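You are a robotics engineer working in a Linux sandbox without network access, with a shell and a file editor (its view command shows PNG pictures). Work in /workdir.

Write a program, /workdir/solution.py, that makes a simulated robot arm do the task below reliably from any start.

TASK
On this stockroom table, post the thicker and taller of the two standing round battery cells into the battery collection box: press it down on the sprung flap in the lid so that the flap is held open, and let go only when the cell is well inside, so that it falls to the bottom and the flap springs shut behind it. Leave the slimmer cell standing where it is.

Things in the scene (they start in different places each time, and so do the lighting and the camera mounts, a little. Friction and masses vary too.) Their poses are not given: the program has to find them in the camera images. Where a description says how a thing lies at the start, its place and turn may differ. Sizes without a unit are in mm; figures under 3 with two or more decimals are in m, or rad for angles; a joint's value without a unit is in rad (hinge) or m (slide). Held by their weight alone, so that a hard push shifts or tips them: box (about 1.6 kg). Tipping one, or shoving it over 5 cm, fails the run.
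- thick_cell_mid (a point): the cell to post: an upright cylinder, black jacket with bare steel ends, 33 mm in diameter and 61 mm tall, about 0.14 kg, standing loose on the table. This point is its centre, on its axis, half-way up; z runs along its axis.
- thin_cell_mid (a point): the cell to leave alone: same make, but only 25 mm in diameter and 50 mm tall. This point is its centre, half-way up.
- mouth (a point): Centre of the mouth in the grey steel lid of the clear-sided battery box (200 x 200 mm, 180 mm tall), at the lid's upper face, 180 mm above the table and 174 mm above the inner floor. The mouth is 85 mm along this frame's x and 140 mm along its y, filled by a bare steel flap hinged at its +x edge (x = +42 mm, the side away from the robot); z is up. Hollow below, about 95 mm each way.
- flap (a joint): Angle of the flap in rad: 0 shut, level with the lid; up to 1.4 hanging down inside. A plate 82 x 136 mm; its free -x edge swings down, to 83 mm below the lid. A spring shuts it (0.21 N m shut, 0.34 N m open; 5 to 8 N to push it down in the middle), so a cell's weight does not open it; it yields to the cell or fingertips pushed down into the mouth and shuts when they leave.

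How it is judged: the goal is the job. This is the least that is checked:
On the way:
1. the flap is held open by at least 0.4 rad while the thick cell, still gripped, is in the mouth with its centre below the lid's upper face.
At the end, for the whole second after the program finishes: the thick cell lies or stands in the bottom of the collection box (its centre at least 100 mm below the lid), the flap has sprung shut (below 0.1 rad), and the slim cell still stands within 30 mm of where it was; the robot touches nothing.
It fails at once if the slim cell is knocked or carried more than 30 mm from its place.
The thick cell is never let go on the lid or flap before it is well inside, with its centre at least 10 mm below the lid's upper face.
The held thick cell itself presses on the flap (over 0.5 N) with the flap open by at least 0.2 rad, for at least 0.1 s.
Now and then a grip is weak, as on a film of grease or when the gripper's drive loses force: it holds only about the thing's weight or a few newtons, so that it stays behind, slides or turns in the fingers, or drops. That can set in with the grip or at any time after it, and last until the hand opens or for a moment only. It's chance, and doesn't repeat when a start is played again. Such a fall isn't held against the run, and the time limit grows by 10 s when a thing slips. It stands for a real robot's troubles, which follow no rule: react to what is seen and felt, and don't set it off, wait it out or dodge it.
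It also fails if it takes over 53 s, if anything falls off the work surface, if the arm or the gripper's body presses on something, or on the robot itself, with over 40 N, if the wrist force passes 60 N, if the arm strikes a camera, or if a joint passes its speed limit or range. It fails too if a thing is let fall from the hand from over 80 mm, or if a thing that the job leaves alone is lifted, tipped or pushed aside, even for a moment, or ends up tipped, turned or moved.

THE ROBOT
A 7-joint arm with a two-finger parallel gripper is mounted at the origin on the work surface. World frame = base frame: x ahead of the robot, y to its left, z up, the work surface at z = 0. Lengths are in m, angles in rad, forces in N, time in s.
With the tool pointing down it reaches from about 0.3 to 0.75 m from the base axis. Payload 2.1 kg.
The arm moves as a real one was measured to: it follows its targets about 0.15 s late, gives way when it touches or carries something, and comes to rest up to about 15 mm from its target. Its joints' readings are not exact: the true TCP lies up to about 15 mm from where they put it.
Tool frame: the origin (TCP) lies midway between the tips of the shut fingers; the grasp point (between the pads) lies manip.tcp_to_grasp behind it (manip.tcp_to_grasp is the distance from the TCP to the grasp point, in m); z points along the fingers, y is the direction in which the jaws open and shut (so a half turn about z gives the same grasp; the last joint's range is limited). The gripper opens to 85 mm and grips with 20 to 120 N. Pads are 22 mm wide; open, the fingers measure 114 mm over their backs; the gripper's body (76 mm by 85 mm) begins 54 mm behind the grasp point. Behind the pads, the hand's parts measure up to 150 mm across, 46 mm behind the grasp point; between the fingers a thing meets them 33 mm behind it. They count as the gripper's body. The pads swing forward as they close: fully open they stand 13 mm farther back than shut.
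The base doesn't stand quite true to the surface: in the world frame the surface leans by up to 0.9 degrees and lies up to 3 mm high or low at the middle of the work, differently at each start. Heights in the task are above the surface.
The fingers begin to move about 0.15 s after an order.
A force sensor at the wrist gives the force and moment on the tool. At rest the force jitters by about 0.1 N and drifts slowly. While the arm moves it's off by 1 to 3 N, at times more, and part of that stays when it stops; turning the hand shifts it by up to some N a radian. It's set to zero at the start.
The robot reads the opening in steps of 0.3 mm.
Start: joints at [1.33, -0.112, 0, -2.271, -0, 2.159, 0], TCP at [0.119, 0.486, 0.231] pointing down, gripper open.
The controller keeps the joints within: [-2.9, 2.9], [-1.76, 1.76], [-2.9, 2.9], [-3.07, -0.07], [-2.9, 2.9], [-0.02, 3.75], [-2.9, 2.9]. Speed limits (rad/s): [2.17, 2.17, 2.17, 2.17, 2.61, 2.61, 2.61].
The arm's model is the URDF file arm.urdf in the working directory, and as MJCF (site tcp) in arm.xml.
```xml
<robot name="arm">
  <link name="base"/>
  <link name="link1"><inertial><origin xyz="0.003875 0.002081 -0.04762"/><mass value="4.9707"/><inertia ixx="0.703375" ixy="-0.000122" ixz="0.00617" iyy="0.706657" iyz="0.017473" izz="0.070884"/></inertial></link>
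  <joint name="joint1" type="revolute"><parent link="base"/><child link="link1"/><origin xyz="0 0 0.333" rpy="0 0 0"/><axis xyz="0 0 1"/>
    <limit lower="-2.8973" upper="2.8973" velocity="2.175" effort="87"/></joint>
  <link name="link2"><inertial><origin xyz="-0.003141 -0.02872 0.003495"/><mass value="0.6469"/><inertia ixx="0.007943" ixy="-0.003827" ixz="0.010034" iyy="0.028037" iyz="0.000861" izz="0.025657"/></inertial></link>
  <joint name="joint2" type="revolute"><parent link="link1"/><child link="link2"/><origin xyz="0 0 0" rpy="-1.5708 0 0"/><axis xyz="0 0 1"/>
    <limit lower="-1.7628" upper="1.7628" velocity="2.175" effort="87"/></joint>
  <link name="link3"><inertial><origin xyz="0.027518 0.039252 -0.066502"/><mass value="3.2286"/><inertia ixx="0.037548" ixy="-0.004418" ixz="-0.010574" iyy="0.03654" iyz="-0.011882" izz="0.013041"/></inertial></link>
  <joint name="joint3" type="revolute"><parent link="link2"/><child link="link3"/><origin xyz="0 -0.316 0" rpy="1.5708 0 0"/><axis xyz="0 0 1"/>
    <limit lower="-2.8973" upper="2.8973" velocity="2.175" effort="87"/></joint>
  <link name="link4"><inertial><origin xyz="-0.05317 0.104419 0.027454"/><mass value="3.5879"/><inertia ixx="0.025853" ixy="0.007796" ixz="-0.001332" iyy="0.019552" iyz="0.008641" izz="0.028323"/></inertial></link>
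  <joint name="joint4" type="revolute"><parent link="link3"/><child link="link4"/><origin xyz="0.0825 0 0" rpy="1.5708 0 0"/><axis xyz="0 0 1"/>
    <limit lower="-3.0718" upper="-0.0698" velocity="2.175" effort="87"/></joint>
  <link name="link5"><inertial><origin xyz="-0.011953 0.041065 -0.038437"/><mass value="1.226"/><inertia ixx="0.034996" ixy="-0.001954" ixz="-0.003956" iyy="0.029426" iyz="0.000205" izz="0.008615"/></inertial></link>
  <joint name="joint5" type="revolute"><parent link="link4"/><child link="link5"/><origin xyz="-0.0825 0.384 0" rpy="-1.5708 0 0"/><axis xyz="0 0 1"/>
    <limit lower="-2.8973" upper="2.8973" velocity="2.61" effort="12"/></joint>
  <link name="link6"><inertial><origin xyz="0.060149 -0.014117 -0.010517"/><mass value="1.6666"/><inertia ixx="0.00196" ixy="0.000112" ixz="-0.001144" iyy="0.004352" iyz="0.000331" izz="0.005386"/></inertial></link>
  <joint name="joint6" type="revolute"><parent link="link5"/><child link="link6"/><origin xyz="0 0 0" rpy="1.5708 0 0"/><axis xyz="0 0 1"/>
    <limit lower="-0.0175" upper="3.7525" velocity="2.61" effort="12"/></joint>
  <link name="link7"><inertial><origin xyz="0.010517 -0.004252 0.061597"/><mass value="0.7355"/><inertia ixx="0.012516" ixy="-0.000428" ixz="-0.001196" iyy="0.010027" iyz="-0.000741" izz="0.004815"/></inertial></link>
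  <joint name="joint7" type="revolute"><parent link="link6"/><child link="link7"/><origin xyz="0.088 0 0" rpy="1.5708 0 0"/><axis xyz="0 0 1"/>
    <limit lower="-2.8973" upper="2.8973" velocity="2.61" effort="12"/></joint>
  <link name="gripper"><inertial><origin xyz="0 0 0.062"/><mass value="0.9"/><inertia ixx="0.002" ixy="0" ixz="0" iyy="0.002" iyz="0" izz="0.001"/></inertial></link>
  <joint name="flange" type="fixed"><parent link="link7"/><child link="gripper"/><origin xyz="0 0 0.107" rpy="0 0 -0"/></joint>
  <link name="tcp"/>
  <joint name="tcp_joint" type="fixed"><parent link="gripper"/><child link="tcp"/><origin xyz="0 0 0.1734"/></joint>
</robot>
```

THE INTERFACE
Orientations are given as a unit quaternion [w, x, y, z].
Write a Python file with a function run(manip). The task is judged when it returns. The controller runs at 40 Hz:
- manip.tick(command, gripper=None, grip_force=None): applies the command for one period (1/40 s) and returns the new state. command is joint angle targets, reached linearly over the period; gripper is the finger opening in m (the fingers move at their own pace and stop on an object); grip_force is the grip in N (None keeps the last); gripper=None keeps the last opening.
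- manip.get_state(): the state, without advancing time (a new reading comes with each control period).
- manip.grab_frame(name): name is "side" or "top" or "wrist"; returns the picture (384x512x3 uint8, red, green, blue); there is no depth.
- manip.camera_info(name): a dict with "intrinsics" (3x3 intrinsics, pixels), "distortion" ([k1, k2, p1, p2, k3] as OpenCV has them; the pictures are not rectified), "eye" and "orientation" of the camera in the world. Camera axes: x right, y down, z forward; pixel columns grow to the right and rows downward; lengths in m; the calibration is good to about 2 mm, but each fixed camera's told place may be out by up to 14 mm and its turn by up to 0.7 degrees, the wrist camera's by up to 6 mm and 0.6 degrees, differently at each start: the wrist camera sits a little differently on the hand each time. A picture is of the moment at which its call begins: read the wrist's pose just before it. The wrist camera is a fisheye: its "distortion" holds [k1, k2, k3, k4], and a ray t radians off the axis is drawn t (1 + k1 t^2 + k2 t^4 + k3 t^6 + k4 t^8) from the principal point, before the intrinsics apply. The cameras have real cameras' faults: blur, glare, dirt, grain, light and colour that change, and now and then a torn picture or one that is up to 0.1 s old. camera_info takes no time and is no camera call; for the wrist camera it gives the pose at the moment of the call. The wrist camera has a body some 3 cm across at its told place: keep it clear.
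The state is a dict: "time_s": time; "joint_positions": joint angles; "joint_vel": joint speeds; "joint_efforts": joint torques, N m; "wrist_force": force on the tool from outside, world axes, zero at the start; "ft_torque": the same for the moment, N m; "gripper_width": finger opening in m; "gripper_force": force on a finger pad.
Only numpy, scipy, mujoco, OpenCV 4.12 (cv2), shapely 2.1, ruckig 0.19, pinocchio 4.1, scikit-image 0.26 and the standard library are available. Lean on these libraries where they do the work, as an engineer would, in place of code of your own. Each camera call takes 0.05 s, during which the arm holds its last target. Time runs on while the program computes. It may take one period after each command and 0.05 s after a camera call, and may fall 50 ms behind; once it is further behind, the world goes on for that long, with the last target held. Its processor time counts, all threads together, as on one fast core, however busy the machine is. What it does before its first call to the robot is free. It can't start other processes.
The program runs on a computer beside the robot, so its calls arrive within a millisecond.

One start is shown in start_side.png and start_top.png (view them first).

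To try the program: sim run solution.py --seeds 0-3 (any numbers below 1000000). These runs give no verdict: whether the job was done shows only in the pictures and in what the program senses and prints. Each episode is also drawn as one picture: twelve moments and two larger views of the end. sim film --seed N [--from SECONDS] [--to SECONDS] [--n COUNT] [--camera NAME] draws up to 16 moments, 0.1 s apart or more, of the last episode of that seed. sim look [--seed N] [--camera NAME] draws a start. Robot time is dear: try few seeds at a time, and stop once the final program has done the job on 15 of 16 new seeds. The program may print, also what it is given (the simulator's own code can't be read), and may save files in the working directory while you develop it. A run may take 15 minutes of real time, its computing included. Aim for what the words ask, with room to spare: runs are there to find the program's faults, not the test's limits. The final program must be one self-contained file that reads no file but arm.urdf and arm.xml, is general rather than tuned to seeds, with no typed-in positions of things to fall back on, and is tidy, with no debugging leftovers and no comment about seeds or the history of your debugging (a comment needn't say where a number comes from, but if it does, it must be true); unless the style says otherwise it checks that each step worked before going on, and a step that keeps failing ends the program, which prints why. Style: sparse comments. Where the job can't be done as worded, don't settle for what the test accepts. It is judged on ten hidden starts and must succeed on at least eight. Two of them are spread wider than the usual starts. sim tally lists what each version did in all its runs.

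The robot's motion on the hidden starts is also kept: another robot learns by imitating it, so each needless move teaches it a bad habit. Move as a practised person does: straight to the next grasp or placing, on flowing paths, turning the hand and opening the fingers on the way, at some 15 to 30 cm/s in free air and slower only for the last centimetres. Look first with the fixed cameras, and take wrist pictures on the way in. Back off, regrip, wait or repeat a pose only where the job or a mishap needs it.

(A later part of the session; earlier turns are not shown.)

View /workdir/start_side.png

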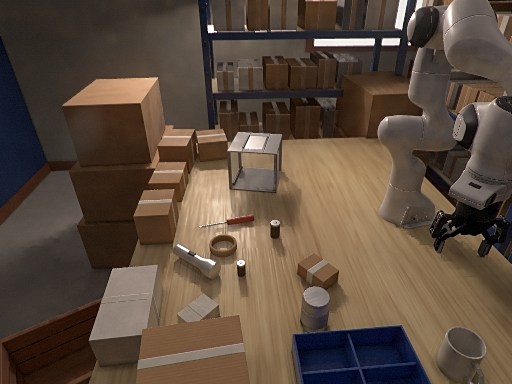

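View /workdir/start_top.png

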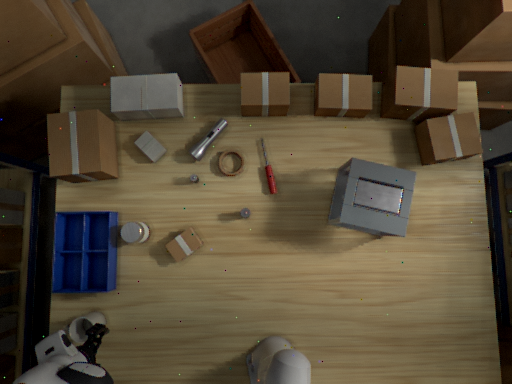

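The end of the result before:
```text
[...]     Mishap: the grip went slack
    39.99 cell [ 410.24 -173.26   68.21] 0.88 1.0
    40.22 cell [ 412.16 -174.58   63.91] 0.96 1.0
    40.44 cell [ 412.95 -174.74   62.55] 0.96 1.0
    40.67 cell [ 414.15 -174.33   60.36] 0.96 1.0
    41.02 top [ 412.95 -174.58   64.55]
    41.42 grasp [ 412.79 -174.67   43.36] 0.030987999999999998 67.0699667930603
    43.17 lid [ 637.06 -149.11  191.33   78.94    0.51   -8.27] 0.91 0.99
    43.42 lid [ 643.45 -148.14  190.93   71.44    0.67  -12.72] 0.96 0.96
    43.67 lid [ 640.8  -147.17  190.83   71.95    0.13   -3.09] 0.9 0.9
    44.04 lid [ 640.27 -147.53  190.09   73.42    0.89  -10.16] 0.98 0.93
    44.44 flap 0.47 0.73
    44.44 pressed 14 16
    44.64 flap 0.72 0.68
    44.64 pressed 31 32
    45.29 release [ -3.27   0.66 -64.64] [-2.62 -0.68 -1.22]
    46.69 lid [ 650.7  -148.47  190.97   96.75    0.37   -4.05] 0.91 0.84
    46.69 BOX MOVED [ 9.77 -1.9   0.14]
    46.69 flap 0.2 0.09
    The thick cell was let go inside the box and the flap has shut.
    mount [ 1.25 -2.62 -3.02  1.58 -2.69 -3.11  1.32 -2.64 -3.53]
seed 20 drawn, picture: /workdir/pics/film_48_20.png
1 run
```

```bash
cd /workdir && python dev/show.py 20 34.8 39.6 3 | cut -c1-175; python dev/show.py 20 33 41 0
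```

View /workdir/pics/m_f.png

```text
34.84 [ 409.8 -171.5   46. ] v  7 err [-0.9  1.2 -2.7] tilt [-0.6  0.4] trim [-0.7 -1.4  1.8] F [ 1.  -1.2 -0.4] M [ 2.8 10.   2.8] w49.3 0
34.92 [ 409.6 -171.8   46. ] v  3 err [-1.   0.9 -2.7] tilt [-0.6  0.4] trim [-0.5 -1.6  2.4] F [ 0.8 -1.5 -0.3] M [2.7 8.2 2.7] w37.8 0
34.99 [ 410.2 -172.4   47.1] v 28 err [-0.4  0.3 -1.6] tilt [-0.5  0.3] trim [-0.3 -1.8  3. ] F [ 0.7 -2.1 -0.7] M [-1.9  5.6  4.3] w30.0 89
35.07 [ 410.6 -172.6   47.7] v  2 err [-0.1  0.1 -1. ] tilt [-0.4  0.3] trim [-0.3 -1.8  3.3] F [ 1.3 -1.2 -1.3] M [ 1.4 -1.   2.4] w30.0 89
35.14 [ 410.3 -172.5   47.5] v  4 err [-0.4  0.2 -1.2] tilt [-0.4  0.3] trim [-0.2 -1.9  3.5] F [ 1.  -1.4 -1.3] M [1.5 5.  3.3] w30.0 89
35.22 [ 410.  -172.4   47.8] v 11 err [-0.6  0.3 -2.1] tilt [-0.4  0.3] trim [-0.1 -1.9  3.7] F [ 0.6 -1.9 -1.6] M [2.  5.8 4.3] w30.0 89
35.29 [ 410.3 -172.5   49.8] v 48 err [-0.4  0.2 -5. ] tilt [-0.2  0.2] trim [ 0.  -2.   3.9] F [ 0.9 -1.5 -2.4] M [1.9 4.2 2.4] w30.0 89
35.37 [ 410.7 -172.7   55.3] v105 err [-0.   0.  -9.5] tilt [-0.1  0.2] trim [ 0.  -2.   4.2] F [ 0.2 -1.6 -2.9] M [-1.6  2.4  3.1] w30.0 89
35.44 [ 410.4 -172.5   65.9] v181 err [ -0.7   0.1 -13.9] tilt [-0.1  0.2] trim [-0.  -2.   4.5] F [ 2.3 -1.1 -4.6] M [2.3 7.1 2.7] w30.0 89
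35.52 [ 410.7 -172.5   82.7] v265 err [ -1.3  -0.1 -16.5] tilt [-0.2  0.2] trim [ 0.  -2.1  4.9] F [-1.2 -0.2 -3.3] M [ 4.7 10.7  3. ] w30.0 89
35.59 [ 412.7 -173.1  105.1] v326 err [ -0.8  -0.9 -15. ] tilt [-0.   0.2] trim [-0.  -2.1  5.3] F [-0.2 -1.  -3. ] M [-1.2 10.   1.8] w30.0 89
35.67 [ 415.8 -173.   130.4] v347 err [  0.3  -1.1 -10.5] tilt [0.3 0.1] trim [-0.3 -1.9  5.6] F [ 1.2  0.1 -2.2] M [-2.6  6.6  2.5] w30.0 89
35.74 [ 419.3 -171.7  156. ] v335 err [ 0.8 -0.4 -5.8] tilt [ 0.6 -0. ] trim [-0.7 -1.8  5.9] F [ 2.7 -1.1 -2.4] M [-2.4  8.4  1.9] w30.0 89
35.82 [ 422.9 -169.8  180. ] v314 err [ 0.6  0.9 -2.3] tilt [ 0.8 -0.1] trim [-1.1 -1.8  6.1] F [-0.  -0.9  1.5] M [-1.1 14.   1.7] w32.3 16
35.89 [ 427.4 -167.9  202.4] v299 err [ 0.   1.8 -0.3] tilt [ 1.  -0.2] trim [-1.3 -2.1  6.2] F [-0.4  0.1 -0.9] M [ 3.3 16.3  1.7] w32.5 12
35.97 [ 433.4 -166.3  223.6] v292 err [-0.4  2.2  0.9] tilt [ 1.2 -0.3] trim [-1.2 -2.5  6.2] F [-0.9  0.  -2.2] M [ 3.  22.6  1.9] w29.5 90
36.04 [ 442.8 -165.4  243.9] v301 err [0.6 1.6 2. ] tilt [ 1.4 -0.3] trim [-1.1 -3.   6.1] F [-1.  -1.6 -2.5] M [-0.6 19.2  4.2] w29.5 90
36.12 [ 454.1 -164.5  262.8] v277 err [1.9 0.7 3.8] tilt [ 1.6 -0.4] trim [-1.  -3.2  5.9] F [-0.8 -2.1 -1.2] M [-0.8 11.5  3. ] w29.5 90
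36.19 [ 465.  -163.1  277.8] v211 err [2.8 0.3 6.2] tilt [ 1.7 -0.4] trim [-0.9 -3.2  5.5] F [ 1.8 -0.9 -0. ] M [0.6 1.9 4.1] w29.5 90
36.27 [ 473.5 -161.6  286.8] v121 err [3.4 0.5 7.4] tilt [ 1.4 -0.3] trim [-1.1 -3.2  4.4] F [ 3.6 -0.7  0.8] M [ 2.7 -3.5  6.4] w29.5 90
36.34 [ 478.6 -160.7  289.5] v 43 err [3.7 0.5 6.3] tilt [ 0.9 -0.1] trim [-1.7 -3.3  3. ] F [ 1.4  0.4 -0.4] M [ 6.9 -6.   4.3] w29.5 90
36.42 [ 480.4 -161.2  287.4] v 51 err [ 4.  -0.3  3.2] tilt [0.5 0.1] trim [-2.5 -3.4  1.7] F [ 2.3 -1.5 -0.8] M [ -8.6 -17.8   3.3] w29.5 90
36.49 [ 478.8 -161.8  283.3] v 66 err [ 2.5 -0.8 -1. ] tilt [-0.   0.2] trim [-3.3 -3.3  1.4] F [ 1.7 -0.5 -1.7] M [ 0.5 -5.5  1.9] w29.5 90
36.57 [ 474.6 -163.4  279.7] v 88 err [ 0.5 -2.  -4.6] tilt [-0.5  0.3] trim [-3.6 -3.   1.9] F [ 2.1 -1.  -1.5] M [-1.7 -7.8  2.6] w29.5 90
36.64 [ 467.7 -166.1  276.8] v128 err [ 0.1 -3.6 -7.4] tilt [-0.9  0.3] trim [-3.7 -2.4  3.1] F [ 1.9 -1.8 -2.4] M [ -2.3 -13.1   3. ] w29.5 90
36.72 [ 456.6 -169.3  274.8] v186 err [ 0.5 -4.7 -9.1] tilt [-1.2  0.4] trim [-4.  -1.5  4.9] F [ 0.6 -2.1 -2.7] M [ -3.8 -17.6   1.7] w29.5 90
36.79 [ 440.6 -172.5  273.6] v250 err [ 0.8 -5.  -9. ] tilt [-1.4  0.5] trim [-4.6 -0.5  6.9] F [ 3.  -1.  -0.6] M [ -4.4 -16.7   1.7] w29.5 90
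36.87 [ 420.6 -175.1  272.4] v255 err [ 0.2 -4.1 -6.2] tilt [-1.5  0.6] trim [-5.5  0.4  7.9] F [ 1.3 -0.8 -0.1] M [-9.6 29.3  3.8] w29.5 90
36.94 [ 407.5 -176.4  268.9] v128 err [-3.2 -3.7  6.1] tilt [-0.9  0.4] trim [-5.6  1.3  8. ] F [-1.6 -1.1  1.8] M [-21.6  46.6   3.5] w29.5 90
37.02 [ 404.4 -175.1  257.5] v217 err [-6.2 -2.4 15.7] tilt [ 0.1 -0. ] trim [-4.6  2.   7.7] F [ 0.1 -0.5  1.4] M [-2.3 23.3  2.7] w29.5 90
37.09 [ 404.4 -172.8  237.6] v301 err [-6.2 -0.1 16.9] tilt [ 0.7 -0.4] trim [-3.1  2.4  7.4] F [0.7 0.2 2.2] M [ 0.5 15.9  2.6] w29.5 90
37.17 [ 405.1 -170.8  214. ] v321 err [-5.5  1.9 14.2] tilt [ 1.  -0.5] trim [-1.8  2.3  7. ] F [ 0.4 -0.5 -1.6] M [ 5.8 17.9  3. ] w29.5 90
37.24 [ 406.7 -170.2  190.4] v305 err [-4.   2.5 11.6] tilt [ 1.  -0.5] trim [-0.6  1.8  6.7] F [-0.2 -1.1 -1.5] M [ 5.2 16.   4. ] w29.5 90
37.32 [ 408.6 -170.7  168.5] v278 err [-2.1  2.  10.2] tilt [ 0.8 -0.4] trim [0.1 1.2 6.4] F [ 1.7 -1.2 -1.2] M [-4.7 13.   3.4] w29.5 90
37.39 [ 410.1 -171.3  148.9] v242 err [-0.5  1.4  8.2] tilt [ 0.4 -0.3] trim [0.4 0.8 5.9] F [ 2.  -1.9 -2.4] M [-5.9  9.5  1.9] w29.5 90
37.47 [ 411.1 -171.7  132.4] v196 err [0.4 1.  4.7] tilt [-0.  -0.1] trim [0.5 0.5 5.4] F [ 2.2 -1.4 -2.1] M [-4.2  5.5  2.6] w29.5 90
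37.54 [ 411.9 -172.   119.3] v153 err [1.2 0.7 1.9] tilt [-0.4  0.1] trim [0.3 0.4 5.2] F [ 0.5 -0.3 -2.2] M [-3.2  6.6  2.9] w29.5 90
37.62 [ 412.7 -172.3  109.1] v124 err [2.  0.4 1.8] tilt [-0.5  0.1] trim [-0.   0.2  5.1] F [ 2.2 -1.9 -3. ] M [-4.9  2.4  2. ] w29.5 90
37.69 [ 412.9 -172.4  100.4] v108 err [2.2 0.3 2.5] tilt [-0.6  0.2] trim [-0.5  0.2  4.8] F [ 2.8 -0.2 -2. ] M [-4.2  0.5  2.3] w29.5 90
37.77 [ 412.4 -172.2   92.8] v 92 err [1.7 0.5 1.6] tilt [-0.6  0.2] trim [-1.   0.1  4.5] F [ 1.  -0.7 -0.7] M [-2.5  4.8  2.6] w29.5 90
37.84 [ 411.8 -172.    86.5] v 78 err [1.2 0.8 1.2] tilt [-0.6  0.2] trim [-1.3 -0.1  4.4] F [ 1.5 -0.6 -2.3] M [-3.4  4.9  2.9] w29.5 90
37.92 [ 411.4 -171.7   81. ] v 70 err [0.7 1.  1.6] tilt [-0.5  0.1] trim [-1.5 -0.2  4.2] F [ 1.2 -0.4 -1.9] M [-1.8  5.4  2.4] w29.5 90
37.99 [ 410.9 -171.5   76.1] v 60 err [0.2 1.2 1.1] tilt [-0.4  0.1] trim [-1.7 -0.5  3.9] F [ 1.3 -0.7 -0.6] M [-1.8  7.   2.9] w29.5 90
38.07 [ 410.6 -171.4   71.8] v 53 err [-0.1  1.3  1.1] tilt [-0.3  0.1] trim [-1.7 -0.8  3.7] F [ 0.9 -0.1 -1.3] M [-2.   7.   2.4] w29.5 90
38.14 [ 410.4 -171.5   68. ] v 47 err [-0.3  1.2  0.8] tilt [-0.2  0. ] trim [-1.6 -1.1  3.5] F [ 1.4  0.2 -0.9] M [-1.2  6.4  1.4] w29.5 90
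38.22 [ 410.3 -171.7   64.7] v 41 err [-0.4  1.   0.6] tilt [-0.2  0. ] trim [-1.6 -1.3  3.4] F [ 1.4  0.1 -1.1] M [-1.3  7.2  3.9] w29.5 90
38.29 [ 410.3 -172.1   61.8] v 38 err [-0.3  0.6  0.5] tilt [-0.1 -0. ] trim [-1.5 -1.5  3.3] F [ 1.5 -0.7 -1.2] M [-1.3  7.1  1.7] w29.5 90
38.37 [ 410.5 -172.5   58.9] v 38 err [-0.2  0.2  0.7] tilt [-0. -0.] trim [-1.4 -1.6  3.2] F [ 1.4 -1.4 -0.9] M [-2.6  6.7  2.9] w29.5 90
38.44 [ 410.6 -172.7   56.1] v 39 err [-0.  -0.   0.8] tilt [ 0.  -0.1] trim [-1.4 -1.7  3. ] F [ 1.6 -0.6 -1.3] M [-2.1  7.   2.1] w29.5 90
38.52 [ 410.7 -172.9   53. ] v 41 err [ 0.  -0.2  0.8] tilt [ 0.  -0.1] trim [-1.4 -1.6  2.9] F [ 1.4 -0.2 -1.2] M [-1.   7.4  2.5] w29.5 90
38.59 [ 411.6 -173.2   51.6] v 17 err [ 0.9 -0.5  2.3] tilt [ 0.2 -0.1] trim [-1.4 -1.6  2.7] F [ 2.  -0.6  2.2] M [4.9 6.1 3.4] w29.5 90
38.67 [ 411.8 -173.4   51.5] v  2 err [ 1.2 -0.7  5.2] tilt [ 0.2 -0.2] trim [-1.7 -1.5  2. ] F [-0.2  0.7  7.8] M [36.8 58.5  0.9] w29.5 91
38.74 [ 411.8 -173.3   51.5] v  0 err [ 1.1 -0.6  7.2] tilt [ 0.2 -0.2] trim [-1.9 -1.3  0.7] F [-0.6  0.8  9.3] M [35.2 61.4  0.6] w29.5 91
38.82 [ 411.7 -173.3   51.5] v  1 err [ 1.  -0.6  6.1] tilt [ 0.2 -0.2] trim [-2.2 -1.2 -0.7] F [0.1 0.6 7.4] M [27.9 42.7  1.9] w29.5 91
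38.89 [ 411.6 -173.3   51.5] v  0 err [ 0.8 -0.4  2.6] tilt [ 0.2 -0.2] trim [-2.4 -1.1 -1.6] F [0.7 0.1 4.8] M [18.1 27.8  2. ] w29.5 91
38.97 [ 411.6 -173.3   51.6] v  0 err [ 0.7 -0.3 -0.7] tilt [ 0.2 -0.2] trim [-2.5 -1.  -1.9] F [0.7 0.2 4.4] M [17.5 24.9  1.9] w29.5 91
39.04 [ 411.6 -173.3   51.5] v  0 err [ 0.6 -0.3 -1.8] tilt [ 0.2 -0.2] trim [-2.7 -0.9 -1.6] F [0.5 0.1 4.3] M [17.5 25.9  1.3] w29.5 91
39.12 [ 411.2 -173.1   51.2] v 15 err [ 0.2 -0.1 -2.1] tilt [ 0.2 -0.1] trim [-2.8 -0.8 -1.2] F [ 0.6 -0.8  0.2] M [-0.5  9.8  3. ] w35.6 0
39.19 [ 410.5 -172.8   50.7] v  6 err [-0.5  0.2 -2.6] tilt [ 0.1 -0.1] trim [-2.8 -0.8 -0.7] F [ 0.8 -1.   0.2] M [-0.1 10.9  3.3] w46.5 0
39.27 [ 410.4 -172.8   50.6] v  0 err [-0.6  0.2 -2.7] tilt [ 0.1 -0.1] trim [-2.7 -0.9 -0.1] F [ 1.  -1.1  0.2] M [-1.6  8.4  2.5] w57.7 0
39.34 [ 410.4 -172.8   50.7] v  0 err [-0.6  0.2 -2.7] tilt [ 0.1 -0.1] trim [-2.5 -0.9  0.5] F [ 1.1 -1.1  0.3] M [-0.2  6.9  4. ] w65.8 0
39.42 [ 410.4 -172.8   50.6] v  0 err [-0.6  0.2 -2.7] tilt [ 0.1 -0.1] trim [-2.4 -1.   1.1] F [ 1.1 -0.9  0.2] M [-0.4  8.   3.6] w66.0 0
39.49 [ 410.4 -172.8   50.7] v  2 err [-0.6  0.2 -2.7] tilt [ 0.1 -0.1] trim [-2.3 -1.   1.7] F [ 1.2 -0.9 -0. ] M [-0.4  6.5  2.5] w66.0 0
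39.57 [ 409.7 -172.5   50.9] v 22 err [-1.3  0.5 -3.6] tilt [-0. -0.] trim [-2.1 -1.1  2.2] F [ 0.9 -0.8 -0.6] M [-0.9  6.9  2.8] w66.0 0
```

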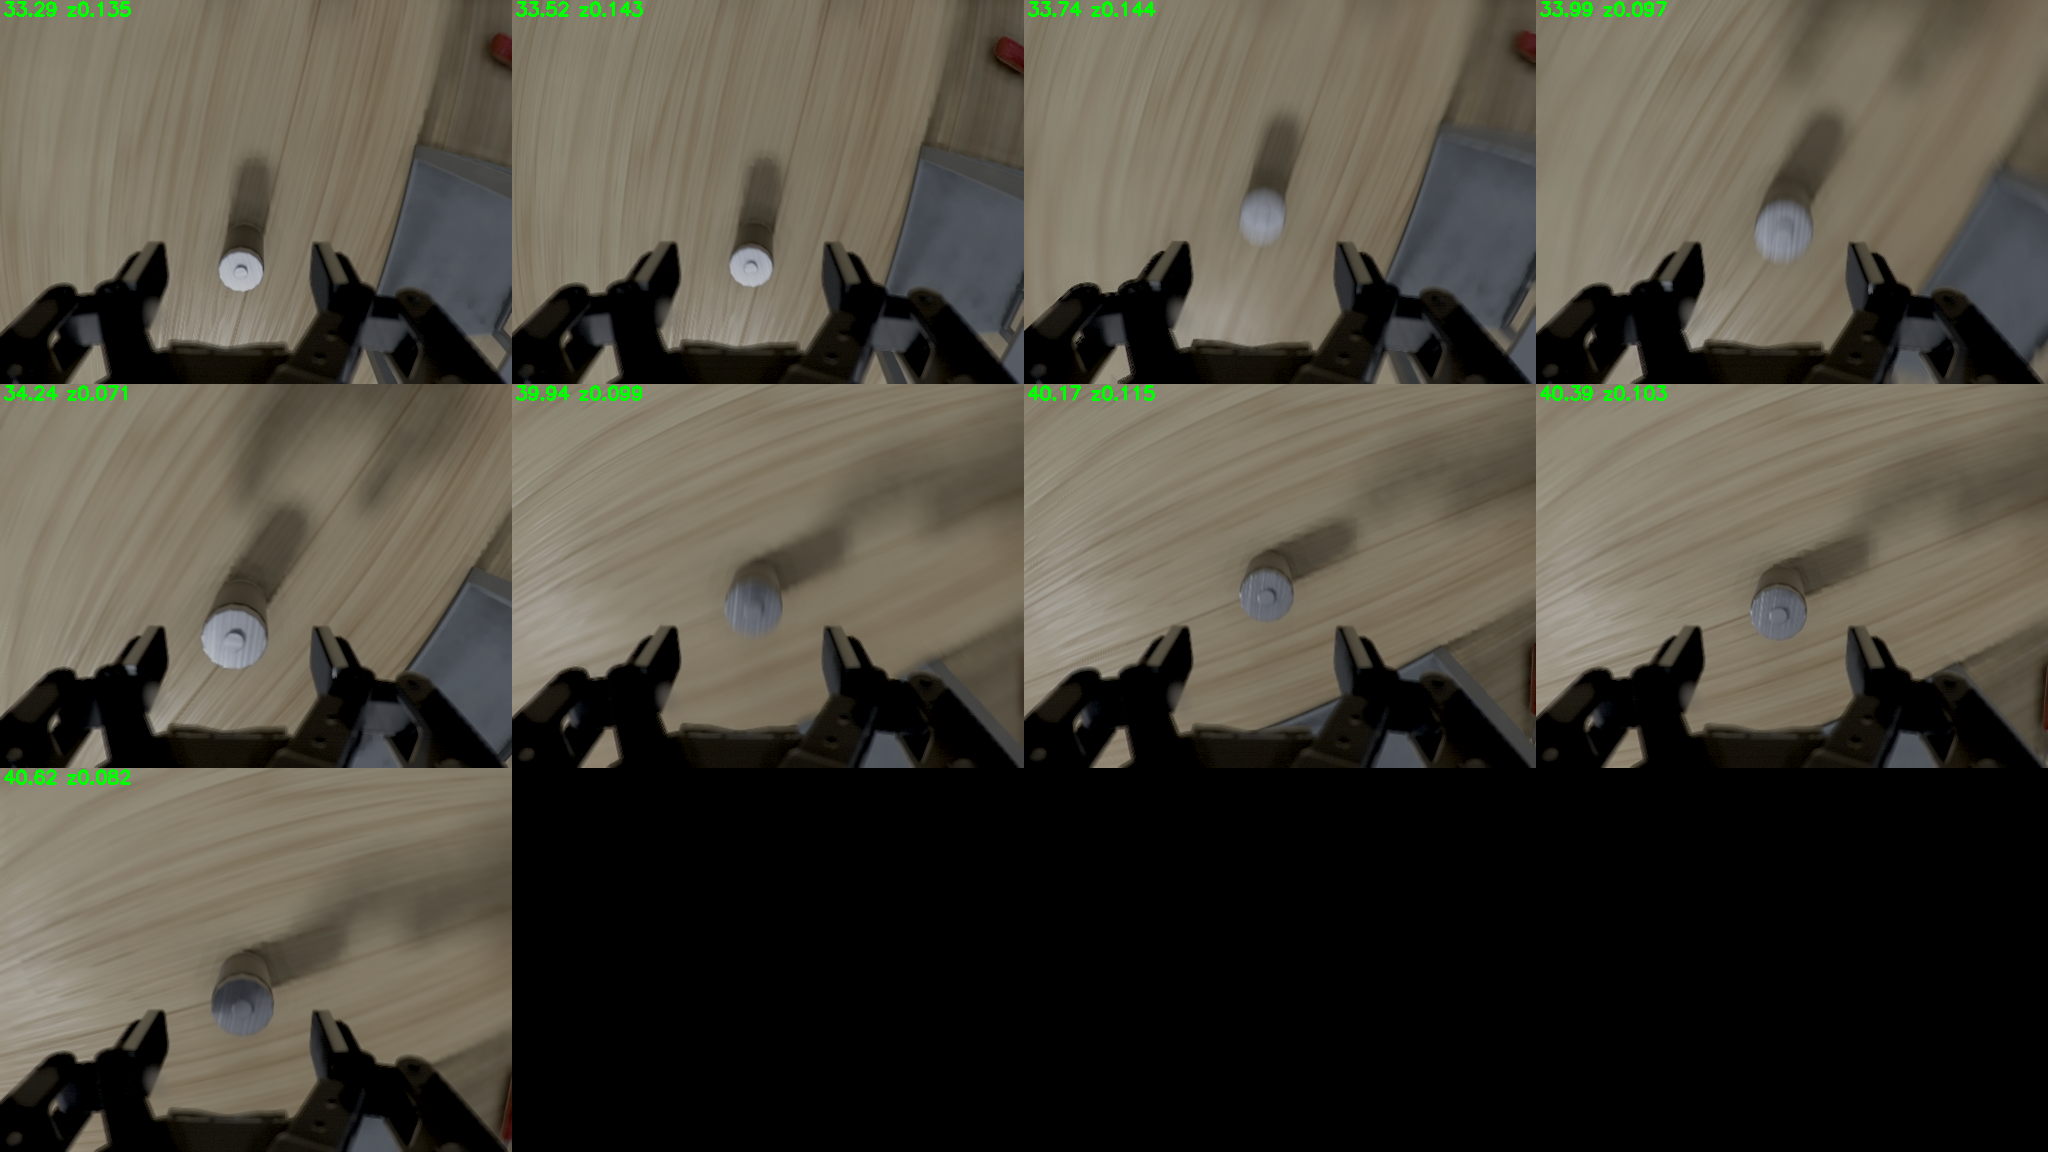

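```bash
cd /workdir && grep -c "log(" solution.py; md5sum solution.py; sim run solution.py --seeds 100-103
```

```text
1
527158bfaeb39012d749075a0cbad321  solution.py
seed 100: ran (11.07 s, 0.19 s of it while the program computed)
  peaks (forces smoothed over 0.04 s; joint_speed as a share of its limit): {'wrist_N': 8.82, 'joint_speed': 0.29}
  printed:
    The thick cell was let go inside the box and the flap has shut.
seed 101: ran (11.3 s, 0.17 s of it while the program computed)
  peaks (forces smoothed over 0.04 s; joint_speed as a share of its limit): {'wrist_N': 9.92, 'joint_speed': 0.28}
  printed:
    The thick cell was let go inside the box and the flap has shut.
seed 102: ran (11.73 s, 0.21 s of it while the program computed)
  peaks (forces smoothed over 0.04 s; joint_speed as a share of its limit): {'wrist_N': 9.14, 'joint_speed': 0.29}
  printed:
    The thick cell was let go inside the box and the flap has shut.
seed 103: ran (11.24 s, 0.22 s of it while the program computed)
  peaks (forces smoothed over 0.04 s; joint_speed as a share of its limit): {'wrist_N': 8.55, 'joint_speed': 0.3}
  printed:
    The thick cell was let go inside the box and the flap has shut.
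seed 100 drawn, picture: /workdir/pics/film_52_100.png
seed 101 drawn, picture: /workdir/pics/film_52_101.png
seed 102 drawn, picture: /workdir/pics/film_52_102.png
seed 103 drawn, picture: /workdir/pics/film_52_103.png
4 run
```

View /workdir/pics/film_52_100.png

```bash
cd /workdir && sim film --seed 100 --from 0 --to 11 --n 2 --camera side; sim film --seed 101 --from 7 --to 11.2 --n 4 --camera side; python -c "
import cv2,glob,os
for f in sorted(glob.glob('pics/*'),key=os.path.getmtime)[-2:]: print(f,cv2.imread(f).shape)"
```

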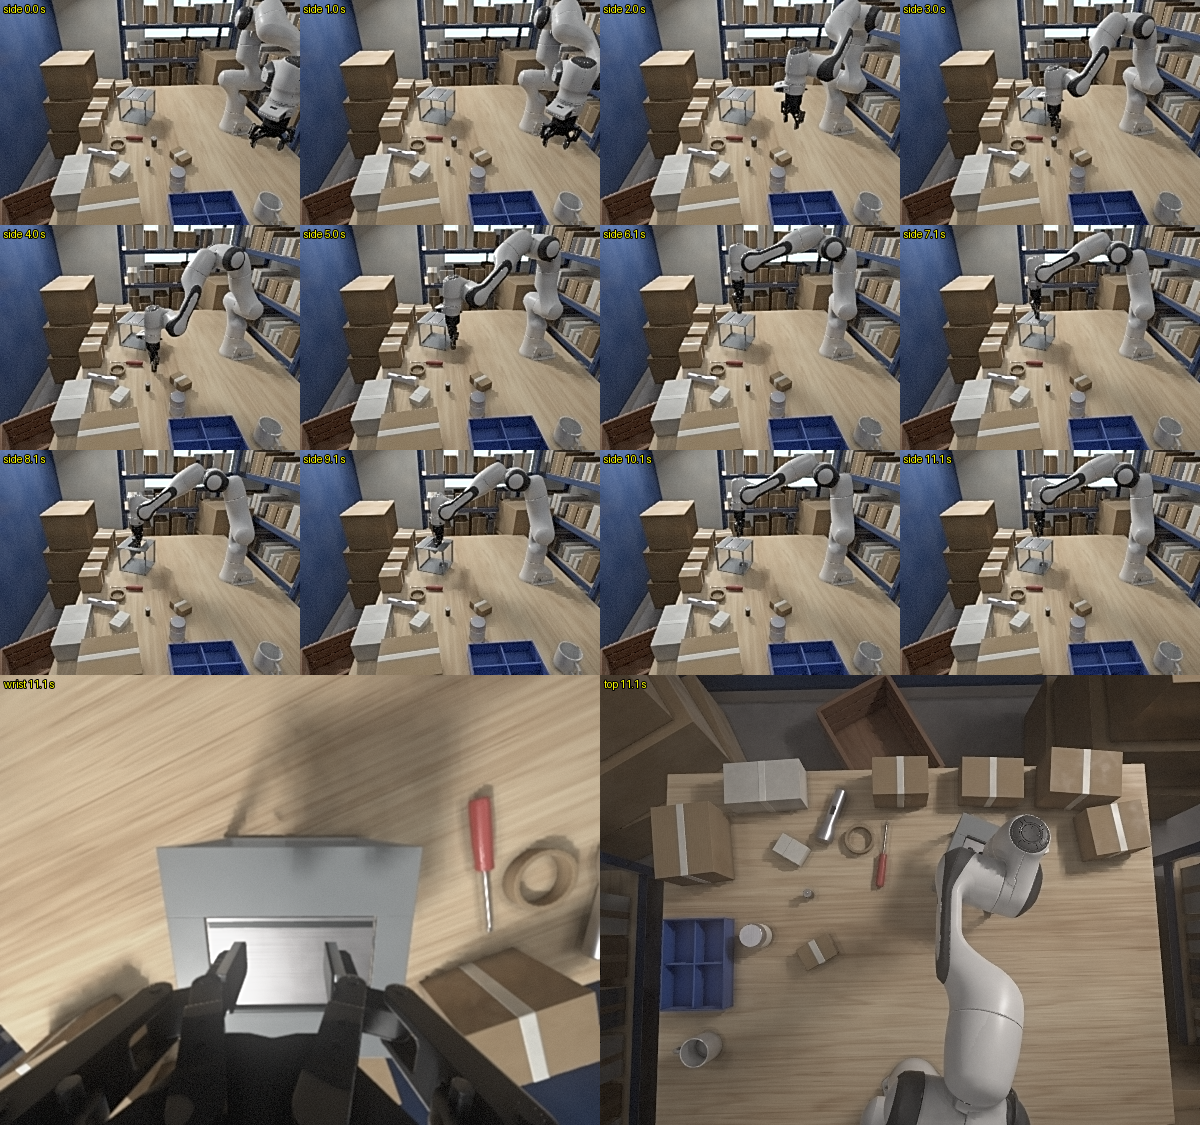

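```text
picture: /workdir/pics/part_4_100.png
picture: /workdir/pics/part_5_101.png
pics/part_4_100.png (450, 1200, 3)
pics/part_5_101.png (900, 1200, 3)
```

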